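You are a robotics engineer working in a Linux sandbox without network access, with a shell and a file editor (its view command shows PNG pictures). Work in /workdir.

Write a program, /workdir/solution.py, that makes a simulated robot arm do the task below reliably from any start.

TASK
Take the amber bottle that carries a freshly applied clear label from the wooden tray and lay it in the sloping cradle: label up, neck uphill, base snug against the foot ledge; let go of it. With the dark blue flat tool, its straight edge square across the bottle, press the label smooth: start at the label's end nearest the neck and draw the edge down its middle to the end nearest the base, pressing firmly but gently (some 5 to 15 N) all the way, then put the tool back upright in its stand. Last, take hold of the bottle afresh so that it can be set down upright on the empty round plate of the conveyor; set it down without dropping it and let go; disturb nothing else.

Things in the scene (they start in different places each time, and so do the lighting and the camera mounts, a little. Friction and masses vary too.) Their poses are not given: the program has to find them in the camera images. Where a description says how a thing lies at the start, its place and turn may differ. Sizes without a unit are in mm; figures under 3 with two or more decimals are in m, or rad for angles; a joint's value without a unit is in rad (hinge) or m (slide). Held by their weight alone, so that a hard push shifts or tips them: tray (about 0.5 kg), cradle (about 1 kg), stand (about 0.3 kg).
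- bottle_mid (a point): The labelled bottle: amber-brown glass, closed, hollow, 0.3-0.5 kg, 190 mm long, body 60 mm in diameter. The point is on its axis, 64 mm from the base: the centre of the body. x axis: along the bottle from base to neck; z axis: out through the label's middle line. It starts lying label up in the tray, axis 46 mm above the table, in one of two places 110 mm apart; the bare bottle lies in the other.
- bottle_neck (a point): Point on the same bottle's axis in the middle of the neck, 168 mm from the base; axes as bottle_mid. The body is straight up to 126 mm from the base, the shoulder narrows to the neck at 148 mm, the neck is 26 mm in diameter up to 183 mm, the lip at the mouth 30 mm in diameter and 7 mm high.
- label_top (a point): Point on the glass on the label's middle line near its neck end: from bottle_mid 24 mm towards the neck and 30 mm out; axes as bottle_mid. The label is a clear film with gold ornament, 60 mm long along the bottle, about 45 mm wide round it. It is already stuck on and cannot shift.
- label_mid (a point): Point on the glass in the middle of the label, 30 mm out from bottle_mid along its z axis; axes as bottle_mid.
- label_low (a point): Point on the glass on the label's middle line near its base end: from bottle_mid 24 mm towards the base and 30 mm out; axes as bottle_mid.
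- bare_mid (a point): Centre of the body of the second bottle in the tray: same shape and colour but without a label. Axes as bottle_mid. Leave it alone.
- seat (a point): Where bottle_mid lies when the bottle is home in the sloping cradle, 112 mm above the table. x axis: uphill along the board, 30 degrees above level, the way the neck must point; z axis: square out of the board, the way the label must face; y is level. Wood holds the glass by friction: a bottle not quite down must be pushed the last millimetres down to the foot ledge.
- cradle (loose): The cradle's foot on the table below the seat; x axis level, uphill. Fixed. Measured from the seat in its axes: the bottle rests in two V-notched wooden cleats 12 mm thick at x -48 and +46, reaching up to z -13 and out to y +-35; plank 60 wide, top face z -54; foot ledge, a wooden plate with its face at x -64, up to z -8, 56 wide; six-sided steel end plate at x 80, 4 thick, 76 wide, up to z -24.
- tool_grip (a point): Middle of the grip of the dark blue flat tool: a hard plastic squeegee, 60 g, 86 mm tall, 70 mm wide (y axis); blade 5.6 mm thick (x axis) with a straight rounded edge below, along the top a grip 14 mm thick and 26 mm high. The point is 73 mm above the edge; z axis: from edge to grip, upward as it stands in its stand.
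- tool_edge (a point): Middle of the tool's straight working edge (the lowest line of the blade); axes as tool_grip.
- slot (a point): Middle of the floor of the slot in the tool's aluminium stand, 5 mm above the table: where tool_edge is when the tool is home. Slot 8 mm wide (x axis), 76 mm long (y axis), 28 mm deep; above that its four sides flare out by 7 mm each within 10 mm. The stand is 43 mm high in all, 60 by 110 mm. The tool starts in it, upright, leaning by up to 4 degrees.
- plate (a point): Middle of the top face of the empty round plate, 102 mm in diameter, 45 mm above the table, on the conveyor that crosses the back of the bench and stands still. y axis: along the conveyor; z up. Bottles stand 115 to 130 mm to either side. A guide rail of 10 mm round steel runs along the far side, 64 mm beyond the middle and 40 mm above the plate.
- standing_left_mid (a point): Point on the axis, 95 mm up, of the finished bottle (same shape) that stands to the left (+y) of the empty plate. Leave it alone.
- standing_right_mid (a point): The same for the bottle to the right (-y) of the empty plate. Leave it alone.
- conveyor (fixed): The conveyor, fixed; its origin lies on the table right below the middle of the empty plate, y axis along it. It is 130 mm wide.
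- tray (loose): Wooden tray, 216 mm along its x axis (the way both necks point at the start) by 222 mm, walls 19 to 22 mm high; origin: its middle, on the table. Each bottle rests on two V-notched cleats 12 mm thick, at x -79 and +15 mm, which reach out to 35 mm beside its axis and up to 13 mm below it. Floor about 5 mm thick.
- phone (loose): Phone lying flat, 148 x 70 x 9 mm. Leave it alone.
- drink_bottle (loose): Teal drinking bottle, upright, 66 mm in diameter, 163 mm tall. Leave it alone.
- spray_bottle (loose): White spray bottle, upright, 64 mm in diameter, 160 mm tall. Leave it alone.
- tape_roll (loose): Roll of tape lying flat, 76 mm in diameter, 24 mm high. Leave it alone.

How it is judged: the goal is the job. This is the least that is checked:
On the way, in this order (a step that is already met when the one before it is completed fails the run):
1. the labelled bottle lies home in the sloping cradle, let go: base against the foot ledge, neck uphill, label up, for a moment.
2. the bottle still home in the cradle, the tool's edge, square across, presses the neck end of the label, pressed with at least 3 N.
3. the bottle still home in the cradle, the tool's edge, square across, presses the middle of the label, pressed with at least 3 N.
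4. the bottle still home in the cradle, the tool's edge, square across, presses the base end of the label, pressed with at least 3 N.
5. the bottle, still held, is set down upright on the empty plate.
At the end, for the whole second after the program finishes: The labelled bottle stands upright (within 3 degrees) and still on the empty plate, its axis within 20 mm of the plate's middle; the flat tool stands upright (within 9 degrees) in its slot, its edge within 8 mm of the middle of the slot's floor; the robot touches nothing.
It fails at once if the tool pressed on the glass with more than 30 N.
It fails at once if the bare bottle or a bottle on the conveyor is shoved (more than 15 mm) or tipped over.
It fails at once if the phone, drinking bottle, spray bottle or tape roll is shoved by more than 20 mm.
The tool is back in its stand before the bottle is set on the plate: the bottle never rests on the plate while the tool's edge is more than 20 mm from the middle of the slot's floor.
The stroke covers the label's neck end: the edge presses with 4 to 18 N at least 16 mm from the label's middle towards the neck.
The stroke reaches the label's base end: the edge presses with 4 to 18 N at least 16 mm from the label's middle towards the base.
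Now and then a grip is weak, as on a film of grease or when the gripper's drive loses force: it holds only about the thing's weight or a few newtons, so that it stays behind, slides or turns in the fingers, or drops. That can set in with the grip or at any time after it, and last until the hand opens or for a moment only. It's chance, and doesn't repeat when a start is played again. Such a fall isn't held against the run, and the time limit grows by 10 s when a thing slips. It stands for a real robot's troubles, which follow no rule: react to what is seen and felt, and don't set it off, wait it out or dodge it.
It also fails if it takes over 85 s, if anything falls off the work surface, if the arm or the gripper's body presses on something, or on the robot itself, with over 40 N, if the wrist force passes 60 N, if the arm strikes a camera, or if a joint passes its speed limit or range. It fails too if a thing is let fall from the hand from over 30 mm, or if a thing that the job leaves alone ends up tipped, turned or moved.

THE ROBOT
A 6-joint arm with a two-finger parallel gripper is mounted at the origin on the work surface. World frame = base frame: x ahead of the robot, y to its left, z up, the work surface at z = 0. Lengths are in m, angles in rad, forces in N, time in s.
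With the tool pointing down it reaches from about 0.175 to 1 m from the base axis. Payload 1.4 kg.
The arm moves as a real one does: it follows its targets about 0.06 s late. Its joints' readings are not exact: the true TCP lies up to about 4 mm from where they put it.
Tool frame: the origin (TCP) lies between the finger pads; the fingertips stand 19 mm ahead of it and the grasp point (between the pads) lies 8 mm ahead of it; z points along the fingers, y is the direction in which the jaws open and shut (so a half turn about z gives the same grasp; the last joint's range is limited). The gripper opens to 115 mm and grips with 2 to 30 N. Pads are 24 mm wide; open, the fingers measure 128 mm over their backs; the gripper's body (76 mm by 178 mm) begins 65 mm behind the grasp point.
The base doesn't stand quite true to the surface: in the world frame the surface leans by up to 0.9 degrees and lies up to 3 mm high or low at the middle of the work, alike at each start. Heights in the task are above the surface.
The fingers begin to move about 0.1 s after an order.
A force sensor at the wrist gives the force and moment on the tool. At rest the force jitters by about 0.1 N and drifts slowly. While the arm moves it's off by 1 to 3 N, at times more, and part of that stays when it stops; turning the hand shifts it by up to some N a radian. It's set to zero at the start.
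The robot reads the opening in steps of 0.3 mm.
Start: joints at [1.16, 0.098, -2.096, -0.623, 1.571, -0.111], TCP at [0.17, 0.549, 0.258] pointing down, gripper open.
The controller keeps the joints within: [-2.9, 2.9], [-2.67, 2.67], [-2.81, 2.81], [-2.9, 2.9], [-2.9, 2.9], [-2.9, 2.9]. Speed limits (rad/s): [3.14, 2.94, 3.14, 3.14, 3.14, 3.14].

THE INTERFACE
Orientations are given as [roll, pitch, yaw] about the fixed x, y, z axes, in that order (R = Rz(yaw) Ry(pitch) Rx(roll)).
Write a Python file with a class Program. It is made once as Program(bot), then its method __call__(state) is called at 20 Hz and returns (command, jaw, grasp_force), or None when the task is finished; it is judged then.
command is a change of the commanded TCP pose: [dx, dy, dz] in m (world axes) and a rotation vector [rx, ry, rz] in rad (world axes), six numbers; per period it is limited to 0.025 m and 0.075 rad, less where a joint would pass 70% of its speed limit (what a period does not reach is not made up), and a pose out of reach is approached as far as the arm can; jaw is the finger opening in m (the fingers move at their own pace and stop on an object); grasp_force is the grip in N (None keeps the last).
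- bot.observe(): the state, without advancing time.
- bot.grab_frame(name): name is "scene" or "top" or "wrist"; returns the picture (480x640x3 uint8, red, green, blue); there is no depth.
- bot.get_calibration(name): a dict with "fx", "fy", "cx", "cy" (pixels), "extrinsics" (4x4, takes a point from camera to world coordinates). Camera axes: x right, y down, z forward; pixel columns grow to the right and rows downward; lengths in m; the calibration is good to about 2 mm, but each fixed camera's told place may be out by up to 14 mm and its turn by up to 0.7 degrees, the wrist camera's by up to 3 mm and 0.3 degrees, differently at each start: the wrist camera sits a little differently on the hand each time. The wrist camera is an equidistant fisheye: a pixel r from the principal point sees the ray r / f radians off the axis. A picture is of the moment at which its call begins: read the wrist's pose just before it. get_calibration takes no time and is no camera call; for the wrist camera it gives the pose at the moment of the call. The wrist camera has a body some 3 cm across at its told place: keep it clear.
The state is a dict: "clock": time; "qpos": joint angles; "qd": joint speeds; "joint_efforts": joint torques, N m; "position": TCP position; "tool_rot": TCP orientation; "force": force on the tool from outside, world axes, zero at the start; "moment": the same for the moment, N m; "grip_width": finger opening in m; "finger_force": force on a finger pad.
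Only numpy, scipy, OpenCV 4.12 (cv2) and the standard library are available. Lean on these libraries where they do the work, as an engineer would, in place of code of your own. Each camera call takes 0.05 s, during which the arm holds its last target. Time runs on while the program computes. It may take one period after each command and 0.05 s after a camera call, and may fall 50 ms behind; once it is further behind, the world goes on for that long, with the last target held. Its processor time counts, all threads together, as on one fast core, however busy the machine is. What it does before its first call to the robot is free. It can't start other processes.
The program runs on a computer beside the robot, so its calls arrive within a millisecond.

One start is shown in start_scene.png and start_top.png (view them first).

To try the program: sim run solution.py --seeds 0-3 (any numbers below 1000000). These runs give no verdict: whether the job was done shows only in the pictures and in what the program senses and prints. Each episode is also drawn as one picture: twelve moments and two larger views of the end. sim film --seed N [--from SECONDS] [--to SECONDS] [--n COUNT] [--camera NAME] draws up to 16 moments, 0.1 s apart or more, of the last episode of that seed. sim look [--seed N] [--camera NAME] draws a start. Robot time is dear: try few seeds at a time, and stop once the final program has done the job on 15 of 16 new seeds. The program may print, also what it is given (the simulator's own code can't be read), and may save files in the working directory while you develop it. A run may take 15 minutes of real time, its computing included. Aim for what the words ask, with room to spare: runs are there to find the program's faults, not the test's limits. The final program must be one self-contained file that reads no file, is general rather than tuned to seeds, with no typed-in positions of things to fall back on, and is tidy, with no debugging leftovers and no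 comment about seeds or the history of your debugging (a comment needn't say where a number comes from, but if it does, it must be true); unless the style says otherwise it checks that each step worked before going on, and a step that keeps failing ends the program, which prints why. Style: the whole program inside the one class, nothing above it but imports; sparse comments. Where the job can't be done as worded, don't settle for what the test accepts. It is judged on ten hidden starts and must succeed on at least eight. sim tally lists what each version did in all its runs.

View /workdir/start_scene.png

View /workdir/start_top.png

```bash
cd /workdir; ls -la; sim --help; sim run --help; sim film --help; sim look --help; nproc; python3 -c "import numpy, scipy, cv2; print(numpy.__version__, scipy.__version__, cv2.__version__)"; pip list 2>/dev/null
```

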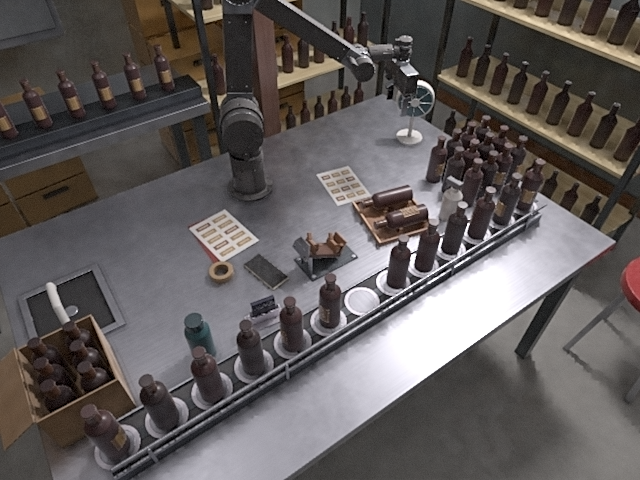

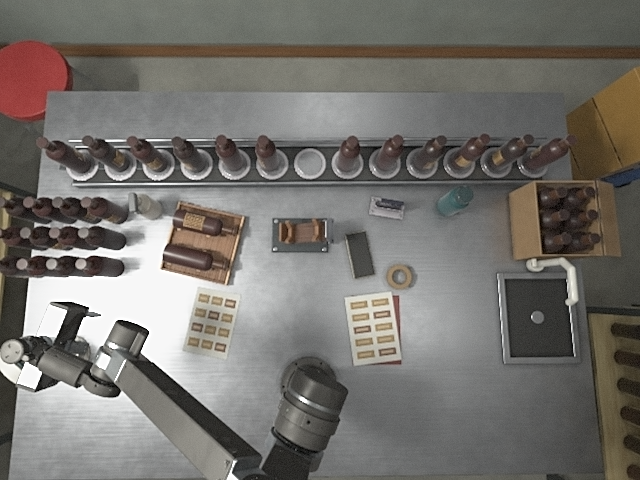

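```text
total 940
drwxr-xr-x  3 agent agent   4096 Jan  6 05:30 .
drwxr-xr-x 23 root  root    4096 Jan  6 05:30 ..
drwxr-xr-x  2 agent agent   4096 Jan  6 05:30 pics
-rw-r--r--  1 agent agent 499609 Jan  1  1970 start_scene.png
-rw-r--r--  1 agent agent 448396 Jan  1  1970 start_top.png
usage: sim [-h] {run,look,film,tally} ...

positional arguments:
  {run,look,film,tally}

options:
  -h, --help            show this help message and exit
usage: sim run [-h] [--seeds SEEDS] [--film] program

positional arguments:
  program

options:
  -h, --help     show this help message and exit
  --seeds SEEDS
  --film
usage: sim film [-h] [--seed SEED] [--from START] [--to STOP] [--n N]
                [--camera CAMERA]

options:
  -h, --help       show this help message and exit
  --seed SEED
  --from START
  --to STOP
  --n N
  --camera CAMERA
usage: sim look [-h] [--seed SEED] [--camera CAMERA]

options:
  -h, --help       show this help message and exit
  --seed SEED
  --camera CAMERA
4
2.3.5 1.16.1 4.12.0
```

```bash
cd /workdir; for s in 0 1 2 3 4 5; do sim look --seed $s --camera top; done; sim look --seed 0 --camera wrist; sim look --seed 0 --camera scene; ls pics; sim tally
```

```text
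picture: /workdir/pics/look_1.png
picture: /workdir/pics/look_2.png
picture: /workdir/pics/look_3.png
picture: /workdir/pics/look_4.png
picture: /workdir/pics/look_5.png
picture: /workdir/pics/look_6.png
picture: /workdir/pics/look_7.png
picture: /workdir/pics/look_8.png
look_1.png
look_2.png
look_3.png
look_4.png
look_5.png
look_6.png
look_7.png
look_8.png
no runs yet
```

```bash
cd /workdir; python3 -c "
import cv2,numpy as np
I=[cv2.imread(f'pics/look_{i}.png') for i in range(1,9)]
print([i.shape for i in I])
cv2.imwrite('m.png',np.vstack([np.hstack(I[0:2]),np.hstack(I[2:4]),np.hstack(I[4:6])]))
cv2.imwrite('m2.png',np.hstack(I[6:8]))
"
```

View /workdir/m.png

View /workdir/m2.png

```text
[(480, 640, 3), (480, 640, 3), (480, 640, 3), (480, 640, 3), (480, 640, 3), (480, 640, 3), (480, 640, 3), (480, 640, 3)]
```

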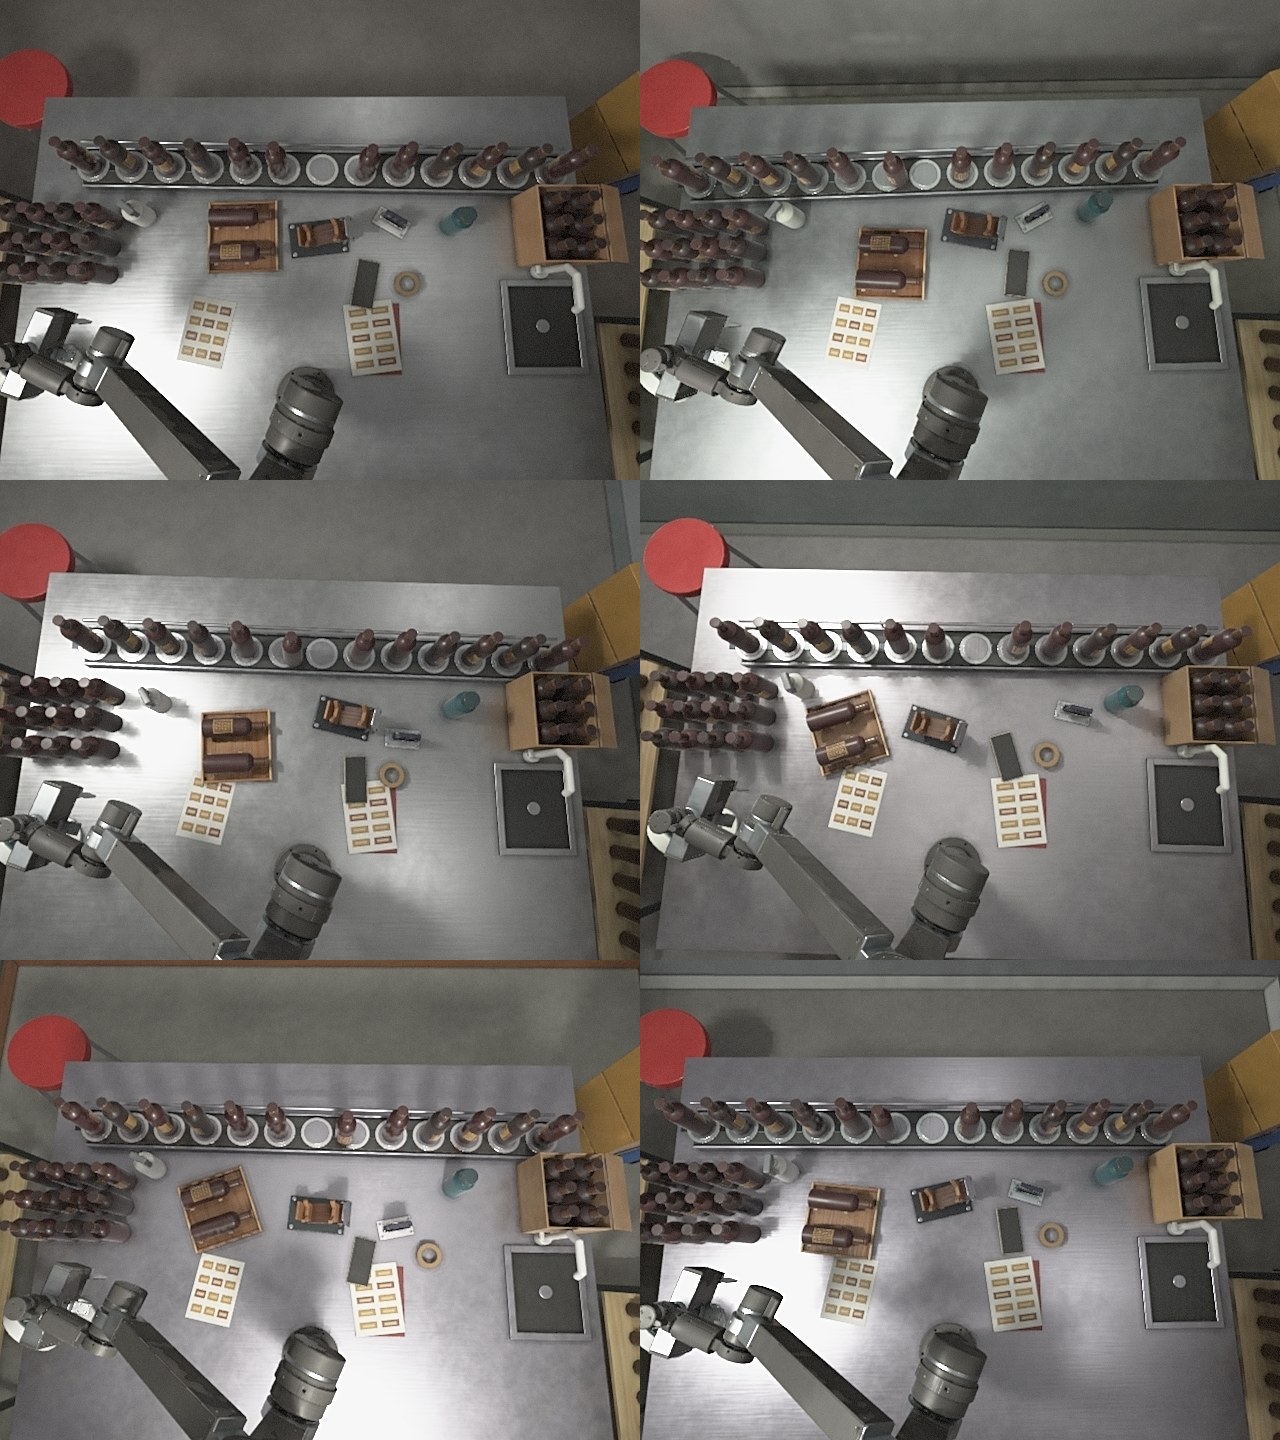

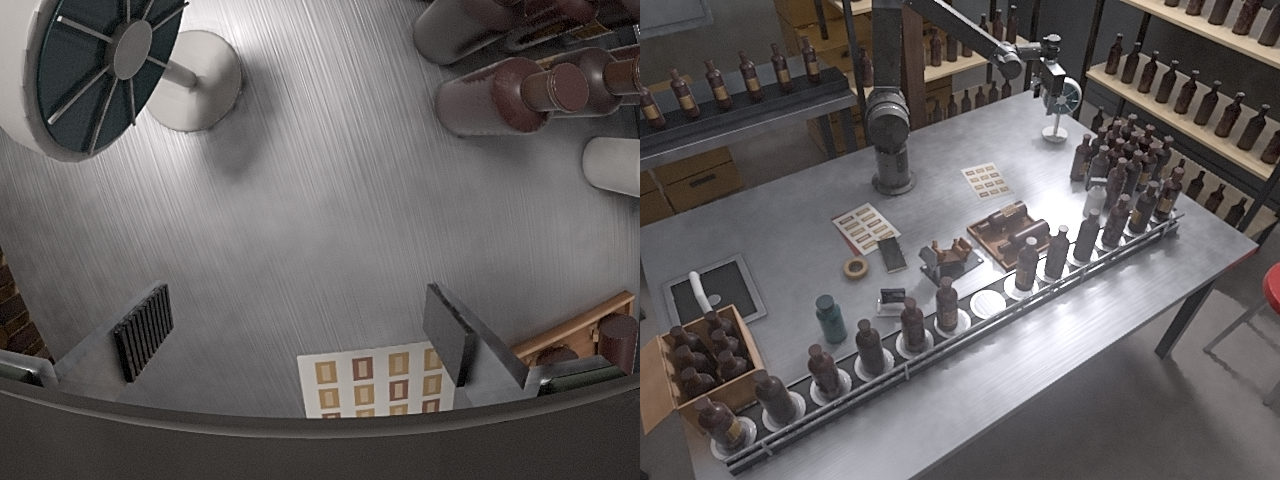

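```bash
cd /workdir; mkdir -p data; cat > probe0.py <<'E'
import numpy as np, pickle, time
class Program:
    def __init__(s, bot): s.bot=bot
    def __call__(s, st):
        np.set_printoptions(precision=4,suppress=True)
        print(st)
        d={'st':st}
        for n in ('top','scene','wrist'):
            c=s.bot.get_calibration(n); print(n,c); d[n]=(s.bot.grab_frame(n),c)
        pickle.dump(d,open('data/p0_%d.pkl'%time.time_ns(),'wb'))
        return None
E
time sim run probe0.py --seeds 0-1; ls data pics
```

```text
seed 0: ran (1.45 s)
  peaks (forces smoothed over 0.04 s; joint_speed as a share of its limit): {'wrist_N': 0.02, 'joint_speed': 0.0}
  printed:
    {'clock': 0.0, 'qpos': array([ 1.1596,  0.0986, -2.0957, -0.6224,  1.5708, -0.1115]), 'qd': array([ 0.0019, -0.0012, -0.0035, -0.0016, -0.0029, -0.0004]), 'joint_efforts': array([  0.0438, -17.944 ,  15.117 ,  -2.2819,  -0.006 ,   0.0064]), 'position': array([0.1698, 0.5493, 0.2571]), 'tool_rot': array([-3.1415,  0.0011,  1.271 ]), 'force': array([0., 0., 0.]), 'moment': array([-0.    , -0.0006,  0.0004]), 'finger_force': 0.0, 'grip_width': 0.11520399999999999}
    top {'fx': 394.1246511126797, 'fy': 394.1246511126797, 'cx': 315.8527638847222, 'cy': 233.98158167466474, 'extrinsics': array([[-0.013 , -0.9844,  0.1757,  0.2743],
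           [-0.9999,  0.0144,  0.0068, -0.04  ],
           [-0.0092, -0.1756, -0.9844,  1.2311],
           [ 0.    ,  0.    ,  0.    ,  1.    ]])}
    scene {'fx': 466.57689713914317, 'fy': 466.57689713914317, 'cx': 315.9256293431245, 'cy': 240.14429406069215, 'extrinsics': array([[ 0.5479,  0.6092, -0.5733,  1.2894],
           [ 0.8364, -0.3865,  0.3887, -0.5781],
           [ 0.0152, -0.6925, -0.7213,  1.1608],
           [ 0.    ,  0.    ,  0.    ,  1.    ]])}
    wrist {'fx': 371.64829954431775, 'fy': 371.64829954431775, 'cx': 315.8657710935432, 'cy': 242.06516976360635, 'extrinsics': array([[ 0.9553, -0.2866, -0.0727,  0.199 ],
           [-0.2957, -0.9262, -0.2339,  0.6073],
           [-0.0003,  0.245 , -0.9695,  0.388 ],
           [ 0.    ,  0.    ,  0.    ,  1.    ]])}
seed 1: ran (1.45 s)
  peaks (forces smoothed over 0.04 s; joint_speed as a share of its limit): {'wrist_N': 0.02, 'joint_speed': 0.0}
  printed:
    {'clock': 0.0, 'qpos': array([ 1.1596,  0.0986, -2.0957, -0.6224,  1.5708, -0.1114]), 'qd': array([-0.0008,  0.0007, -0.0029, -0.0002,  0.0044,  0.0029]), 'joint_efforts': array([  0.0473, -17.9651,  15.125 ,  -2.2795,   0.0118,   0.0149]), 'position': array([0.1698, 0.5493, 0.257 ]), 'tool_rot': array([-3.1415,  0.0011,  1.271 ]), 'force': array([0., 0., 0.]), 'moment': array([0.007 , 0.0046, 0.0026]), 'finger_force': 0.0, 'grip_width': 0.11520399999999999}
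    top {'fx': 394.1246511126797, 'fy': 394.1246511126797, 'cx': 315.8527638847222, 'cy': 233.98158167466474, 'extrinsics': array([[-0.0195, -0.9826,  0.1847,  0.2468],
           [-0.9996,  0.0229,  0.0161, -0.0266],
           [-0.02  , -0.1844, -0.9827,  1.2459],
           [ 0.    ,  0.    ,  0.    ,  1.    ]])}
    scene {'fx': 466.57689713914317, 'fy': 466.57689713914317, 'cx': 315.9256293431245, 'cy': 240.14429406069215, 'extrinsics': array([[ 0.5604,  0.5947, -0.5764,  1.2958],
           [ 0.8279, -0.3848,  0.408 , -0.5967],
           [ 0.0208, -0.7059, -0.708 ,  1.1146],
           [ 0.    ,  0.    ,  0.    ,  1.    ]])}
    wrist {'fx': 371.64829954431775, 'fy': 371.64829954431775, 'cx': 315.8657710935432, 'cy': 242.06516976360635, 'extrinsics': array([[ 0.9553, -0.2866, -0.0727,  0.199 ],
           [-0.2957, -0.9262, -0.2339,  0.6073],
           [-0.0003,  0.245 , -0.9695,  0.388 ],
           [ 0.    ,  0.    ,  0.    ,  1.    ]])}
2 run
data:
p0_1799213486514589788.pkl
p0_1799213486553638166.pkl

pics:
look_1.png
look_2.png
look_3.png
look_4.png
look_5.png
look_6.png
look_7.png
look_8.png

real	0m2.817s
user	0m0.028s
sys	0m0.007s
```

```bash
cd /workdir; cat > probe1.py <<'E'
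import numpy as np, pickle, time
from scipy.spatial.transform import Rotation as Ro
class Program:
    def __init__(s, bot):
        s.bot=bot; s.g=s.main(); s.log=[]; s.shots=[]; s.jaw=0.115
    def __call__(s, st):
        s.st=st; s.log.append(st)
        try: return next(s.g), s.jaw, 30
        except StopIteration:
            pickle.dump((s.log,s.shots),open('data/p1_%d.pkl'%time.time_ns(),'wb'))
    def shot(s,n='wrist'):
        st=s.bot.observe(); c=s.bot.get_calibration(n); s.shots.append((n,st,c,s.bot.grab_frame(n)))
    def go(s,p,R,T):
        p0=s.st['position']; R0=Ro.from_euler('xyz',s.st['tool_rot']); rv=(R*R0.inv()).as_rotvec(); d=np.r_[np.array(p)-p0,rv]
        n=int(T*20); u=np.linspace(0,1,n+1); u=u*u*(3-2*u)
        for k in np.diff(u): yield d*k
        for k in range(6): yield np.zeros(6)
        print(np.round(s.st['position']-p,4), np.round((Ro.from_euler('xyz',s.st['tool_rot'])*R.inv()).as_rotvec(),4), s.st['qpos'].round(2), s.st['force'].round(2), s.st['moment'].round(3))
    def main(s):
        D=lambda y,t=0: Ro.from_euler('xyz',[np.pi,t,y])
        s.shot('top'); s.shot('scene'); s.shot()
        yield from s.go([0.38,0.3,0.3],D(0),1.5); s.shot()
        yield from s.go([0.42,0.27,0.19],D(-1.57),1.8); s.shot()
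        yield from s.go([0.45,0.0,0.24],D(-1.57),1.2); s.shot()
        yield from s.go([0.45,0.0,0.24],D(-1.57,0.52),0.8); s.shot()
        yield from s.go([0.49,-0.22,0.2],D(-1.57),1.2); s.shot()
        yield from s.go([0.45,0.0,0.25],D(0),1.8); s.shot()
        yield from s.go([0.55,-0.02,0.27],D(0,-0.5),1.0); s.shot()
        yield from s.go([0.55,-0.02,0.27],D(0,-1.05),1.0); s.shot(); s.shot('scene')
        s.jaw=0.06
        yield from s.go([0.55,-0.02,0.27],D(0,-1.05),.5); s.shot()
        s.jaw=0.014
        yield from s.go([0.55,-0.02,0.27],D(0,-1.05),.5); s.shot()
E
time sim run probe1.py --seeds 0-2; ls data pics
```

```text
seed 0: ran (16.3 s)
  peaks (forces smoothed over 0.04 s; joint_speed as a share of its limit): {'wrist_N': 0.84, 'joint_speed': 0.5}
  printed:
    [-0.0002  0.0001  0.0008] [ 0.0003 -0.0017  0.0001] [ 0.54 -0.18 -2.25 -0.5   1.57  0.54] [ 0.87 -0.63 -0.16] [-0.034 -0.028 -0.016]
    [ 0.0002  0.0002 -0.0005] [0.0002 0.0009 0.0003] [ 0.44  0.06 -2.34 -0.83  1.57  2.01] [-0.17 -1.79  0.05] [-0.079  0.006 -0.017]
    [-0.0003  0.      0.0002] [ 0.0005 -0.0008 -0.    ] [-0.14 -0.17 -2.4  -0.66  1.57  1.43] [-0.23 -1.68  0.04] [-0.084  0.01  -0.015]
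    [ 0.0005 -0.0003 -0.0002] [-0.0001  0.0007  0.0001] [-0.35 -0.15 -2.36 -0.45  2.06  1.17] [-0.21 -1.55 -0.43] [-0.347  0.012 -0.01 ]
    [-0.     -0.0002  0.0009] [-0.0007 -0.0014 -0.0003] [-0.54  0.12 -2.24 -0.79  1.57  1.03] [-0.26 -1.87  0.28] [-0.081  0.005 -0.014]
    [-0.0002  0.0005 -0.0005] [-0.0013 -0.0002  0.0009] [-0.14 -0.19 -2.39 -0.63  1.57 -0.14] [ 0.82 -0.83  0.07] [-0.049 -0.045 -0.01 ]
    [-0.0001 -0.0005  0.0003] [ 0.     -0.     -0.0008] [-0.18  0.07 -2.41 -1.4   1.66 -0.16] [ 0.61 -0.83  0.52] [-0.032  0.226 -0.008]
    [0.0005 0.0003 0.0016] [-0.0007 -0.0034  0.0007] [-0.22  0.5  -2.45 -2.42  1.76 -0.11] [ 0.34 -0.69  1.05] [-0.019  0.44  -0.02 ]
    [-0.0003 -0.0001 -0.0022] [ 0.001   0.0041 -0.0003] [-0.22  0.51 -2.45 -2.42  1.76 -0.11] [ 0.3  -0.63  1.03] [-0.015  0.435 -0.02 ]
    [-0.0001 -0.0002 -0.0002] [ 0.0002  0.0004 -0.0003] [-0.22  0.51 -2.45 -2.42  1.76 -0.11] [ 0.34 -0.73  0.74] [-0.017  0.451 -0.024]
seed 1: ran (16.3 s)
  peaks (forces smoothed over 0.04 s; joint_speed as a share of its limit): {'wrist_N': 0.83, 'joint_speed': 0.5}
  printed:
    [-0.0002  0.0001  0.0008] [ 0.0003 -0.0018  0.0002] [ 0.54 -0.18 -2.25 -0.5   1.57  0.54] [-0.68  0.13 -0.05] [-0.007 -0.007  0.001]
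    [ 0.0002  0.0003 -0.0005] [0.0003 0.0009 0.0003] [ 0.44  0.06 -2.34 -0.83  1.57  2.01] [-0.98  1.13 -0.1 ] [-0.021  0.006 -0.019]
    [-0.0003  0.      0.0002] [ 0.0004 -0.0007  0.    ] [-0.14 -0.17 -2.4  -0.66  1.57  1.43] [-0.93  1.01 -0.13] [-0.022  0.003 -0.023]
    [ 0.0005 -0.0003 -0.0002] [-0.0001  0.0007 -0.0001] [-0.35 -0.15 -2.36 -0.45  2.06  1.17] [-0.76  0.72 -0.06] [-0.287  0.007 -0.02 ]
    [-0.     -0.0002  0.0009] [-0.0007 -0.0015 -0.0002] [-0.54  0.12 -2.24 -0.79  1.57  1.03] [-0.93  0.95  0.07] [-0.023  0.018 -0.019]
    [-0.0003  0.0005 -0.0005] [-0.0014 -0.0001  0.0009] [-0.14 -0.19 -2.39 -0.63  1.57 -0.14] [-0.58 -0.    0.01] [-0.008 -0.008  0.004]
    [-0.0001 -0.0004  0.0004] [ 0.     -0.0001 -0.0007] [-0.18  0.07 -2.41 -1.4   1.66 -0.16] [-1.04 -0.08 -0.05] [-0.007  0.253 -0.001]
    [0.0005 0.0003 0.0016] [-0.0007 -0.0032  0.0007] [-0.22  0.5  -2.45 -2.42  1.76 -0.11] [-1.04 -0.04 -0.36] [-0.013  0.468 -0.003]
    [-0.0003 -0.0001 -0.0021] [ 0.0009  0.004  -0.0004] [-0.22  0.51 -2.45 -2.42  1.76 -0.11] [-0.99  0.24 -0.64] [-0.01   0.475  0.004]
    [-0.0001 -0.0002 -0.0002] [ 0.0001  0.0003 -0.0003] [-0.22  0.51 -2.45 -2.42  1.76 -0.11] [-0.89  0.14 -0.59] [-0.005  0.465  0.002]
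seed 2: ran (16.3 s)
  peaks (forces smoothed over 0.04 s; joint_speed as a share of its limit): {'wrist_N': 0.84, 'joint_speed': 0.5}
  printed:
    [-0.0002  0.0001  0.0008] [ 0.0003 -0.0018  0.0002] [ 0.54 -0.18 -2.25 -0.5   1.57  0.54] [-0.42 -0.16 -0.09] [-0.014 -0.004 -0.005]
    [ 0.0002  0.0002 -0.0005] [0.0002 0.0008 0.0003] [ 0.44  0.06 -2.34 -0.83  1.57  2.01] [-0.39  0.01  0.16] [-0.018 -0.004  0.002]
    [-0.0003 -0.      0.0002] [ 0.0005 -0.0008 -0.0001] [-0.14 -0.17 -2.4  -0.66  1.57  1.43] [-0.48  0.21 -0.08] [-0.025 -0.002  0.005]
    [ 0.0005 -0.0003 -0.0002] [-0.0001  0.0007  0.    ] [-0.35 -0.15 -2.36 -0.45  2.06  1.17] [-0.32 -0.01 -0.1 ] [-0.301 -0.004 -0.004]
    [-0.     -0.0002  0.0009] [-0.0007 -0.0014 -0.0003] [-0.54  0.12 -2.24 -0.79  1.57  1.03] [-0.4   0.17  0.1 ] [-0.026 -0.003 -0.001]
    [-0.0002  0.0005 -0.0005] [-0.0013 -0.0001  0.001 ] [-0.14 -0.19 -2.39 -0.63  1.57 -0.14] [-0.27 -0.29 -0.04] [-0.012 -0.007 -0.004]
    [-0.0001 -0.0005  0.0004] [ 0.0001 -0.0001 -0.0008] [-0.18  0.07 -2.41 -1.4   1.66 -0.16] [-0.09 -0.29  0.22] [-0.01   0.259 -0.004]
    [0.0005 0.0003 0.0016] [-0.0007 -0.0032  0.0007] [-0.22  0.5  -2.45 -2.42  1.76 -0.11] [-0.33 -0.25 -0.03] [-0.016  0.472 -0.006]
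    [-0.0003 -0.0001 -0.0021] [ 0.0009  0.004  -0.0004] [-0.22  0.51 -2.45 -2.42  1.76 -0.11] [-0.07 -0.26 -0.07] [-0.008  0.48   0.011]
    [-0.0001 -0.0001 -0.0002] [ 0.0001  0.0003 -0.0003] [-0.22  0.51 -2.45 -2.42  1.76 -0.11] [-0.27 -0.12 -0.15] [-0.007  0.472  0.003]
seed 0 drawn, picture: /workdir/pics/film_5_0.png
seed 1 drawn, picture: /workdir/pics/film_5_1.png
seed 2 drawn, picture: /workdir/pics/film_5_2.png
3 run
data:
p0_1799213486514589788.pkl
p0_1799213486553638166.pkl
p1_1799213549325811334.pkl
p1_1799213550217372012.pkl
p1_1799213550245601944.pkl

pics:
film_5_0.png
film_5_1.png
film_5_2.png
look_1.png
look_2.png
look_3.png
look_4.png
look_5.png
look_6.png
look_7.png
look_8.png

real	0m14.684s
user	0m0.019s
sys	0m0.007s
```

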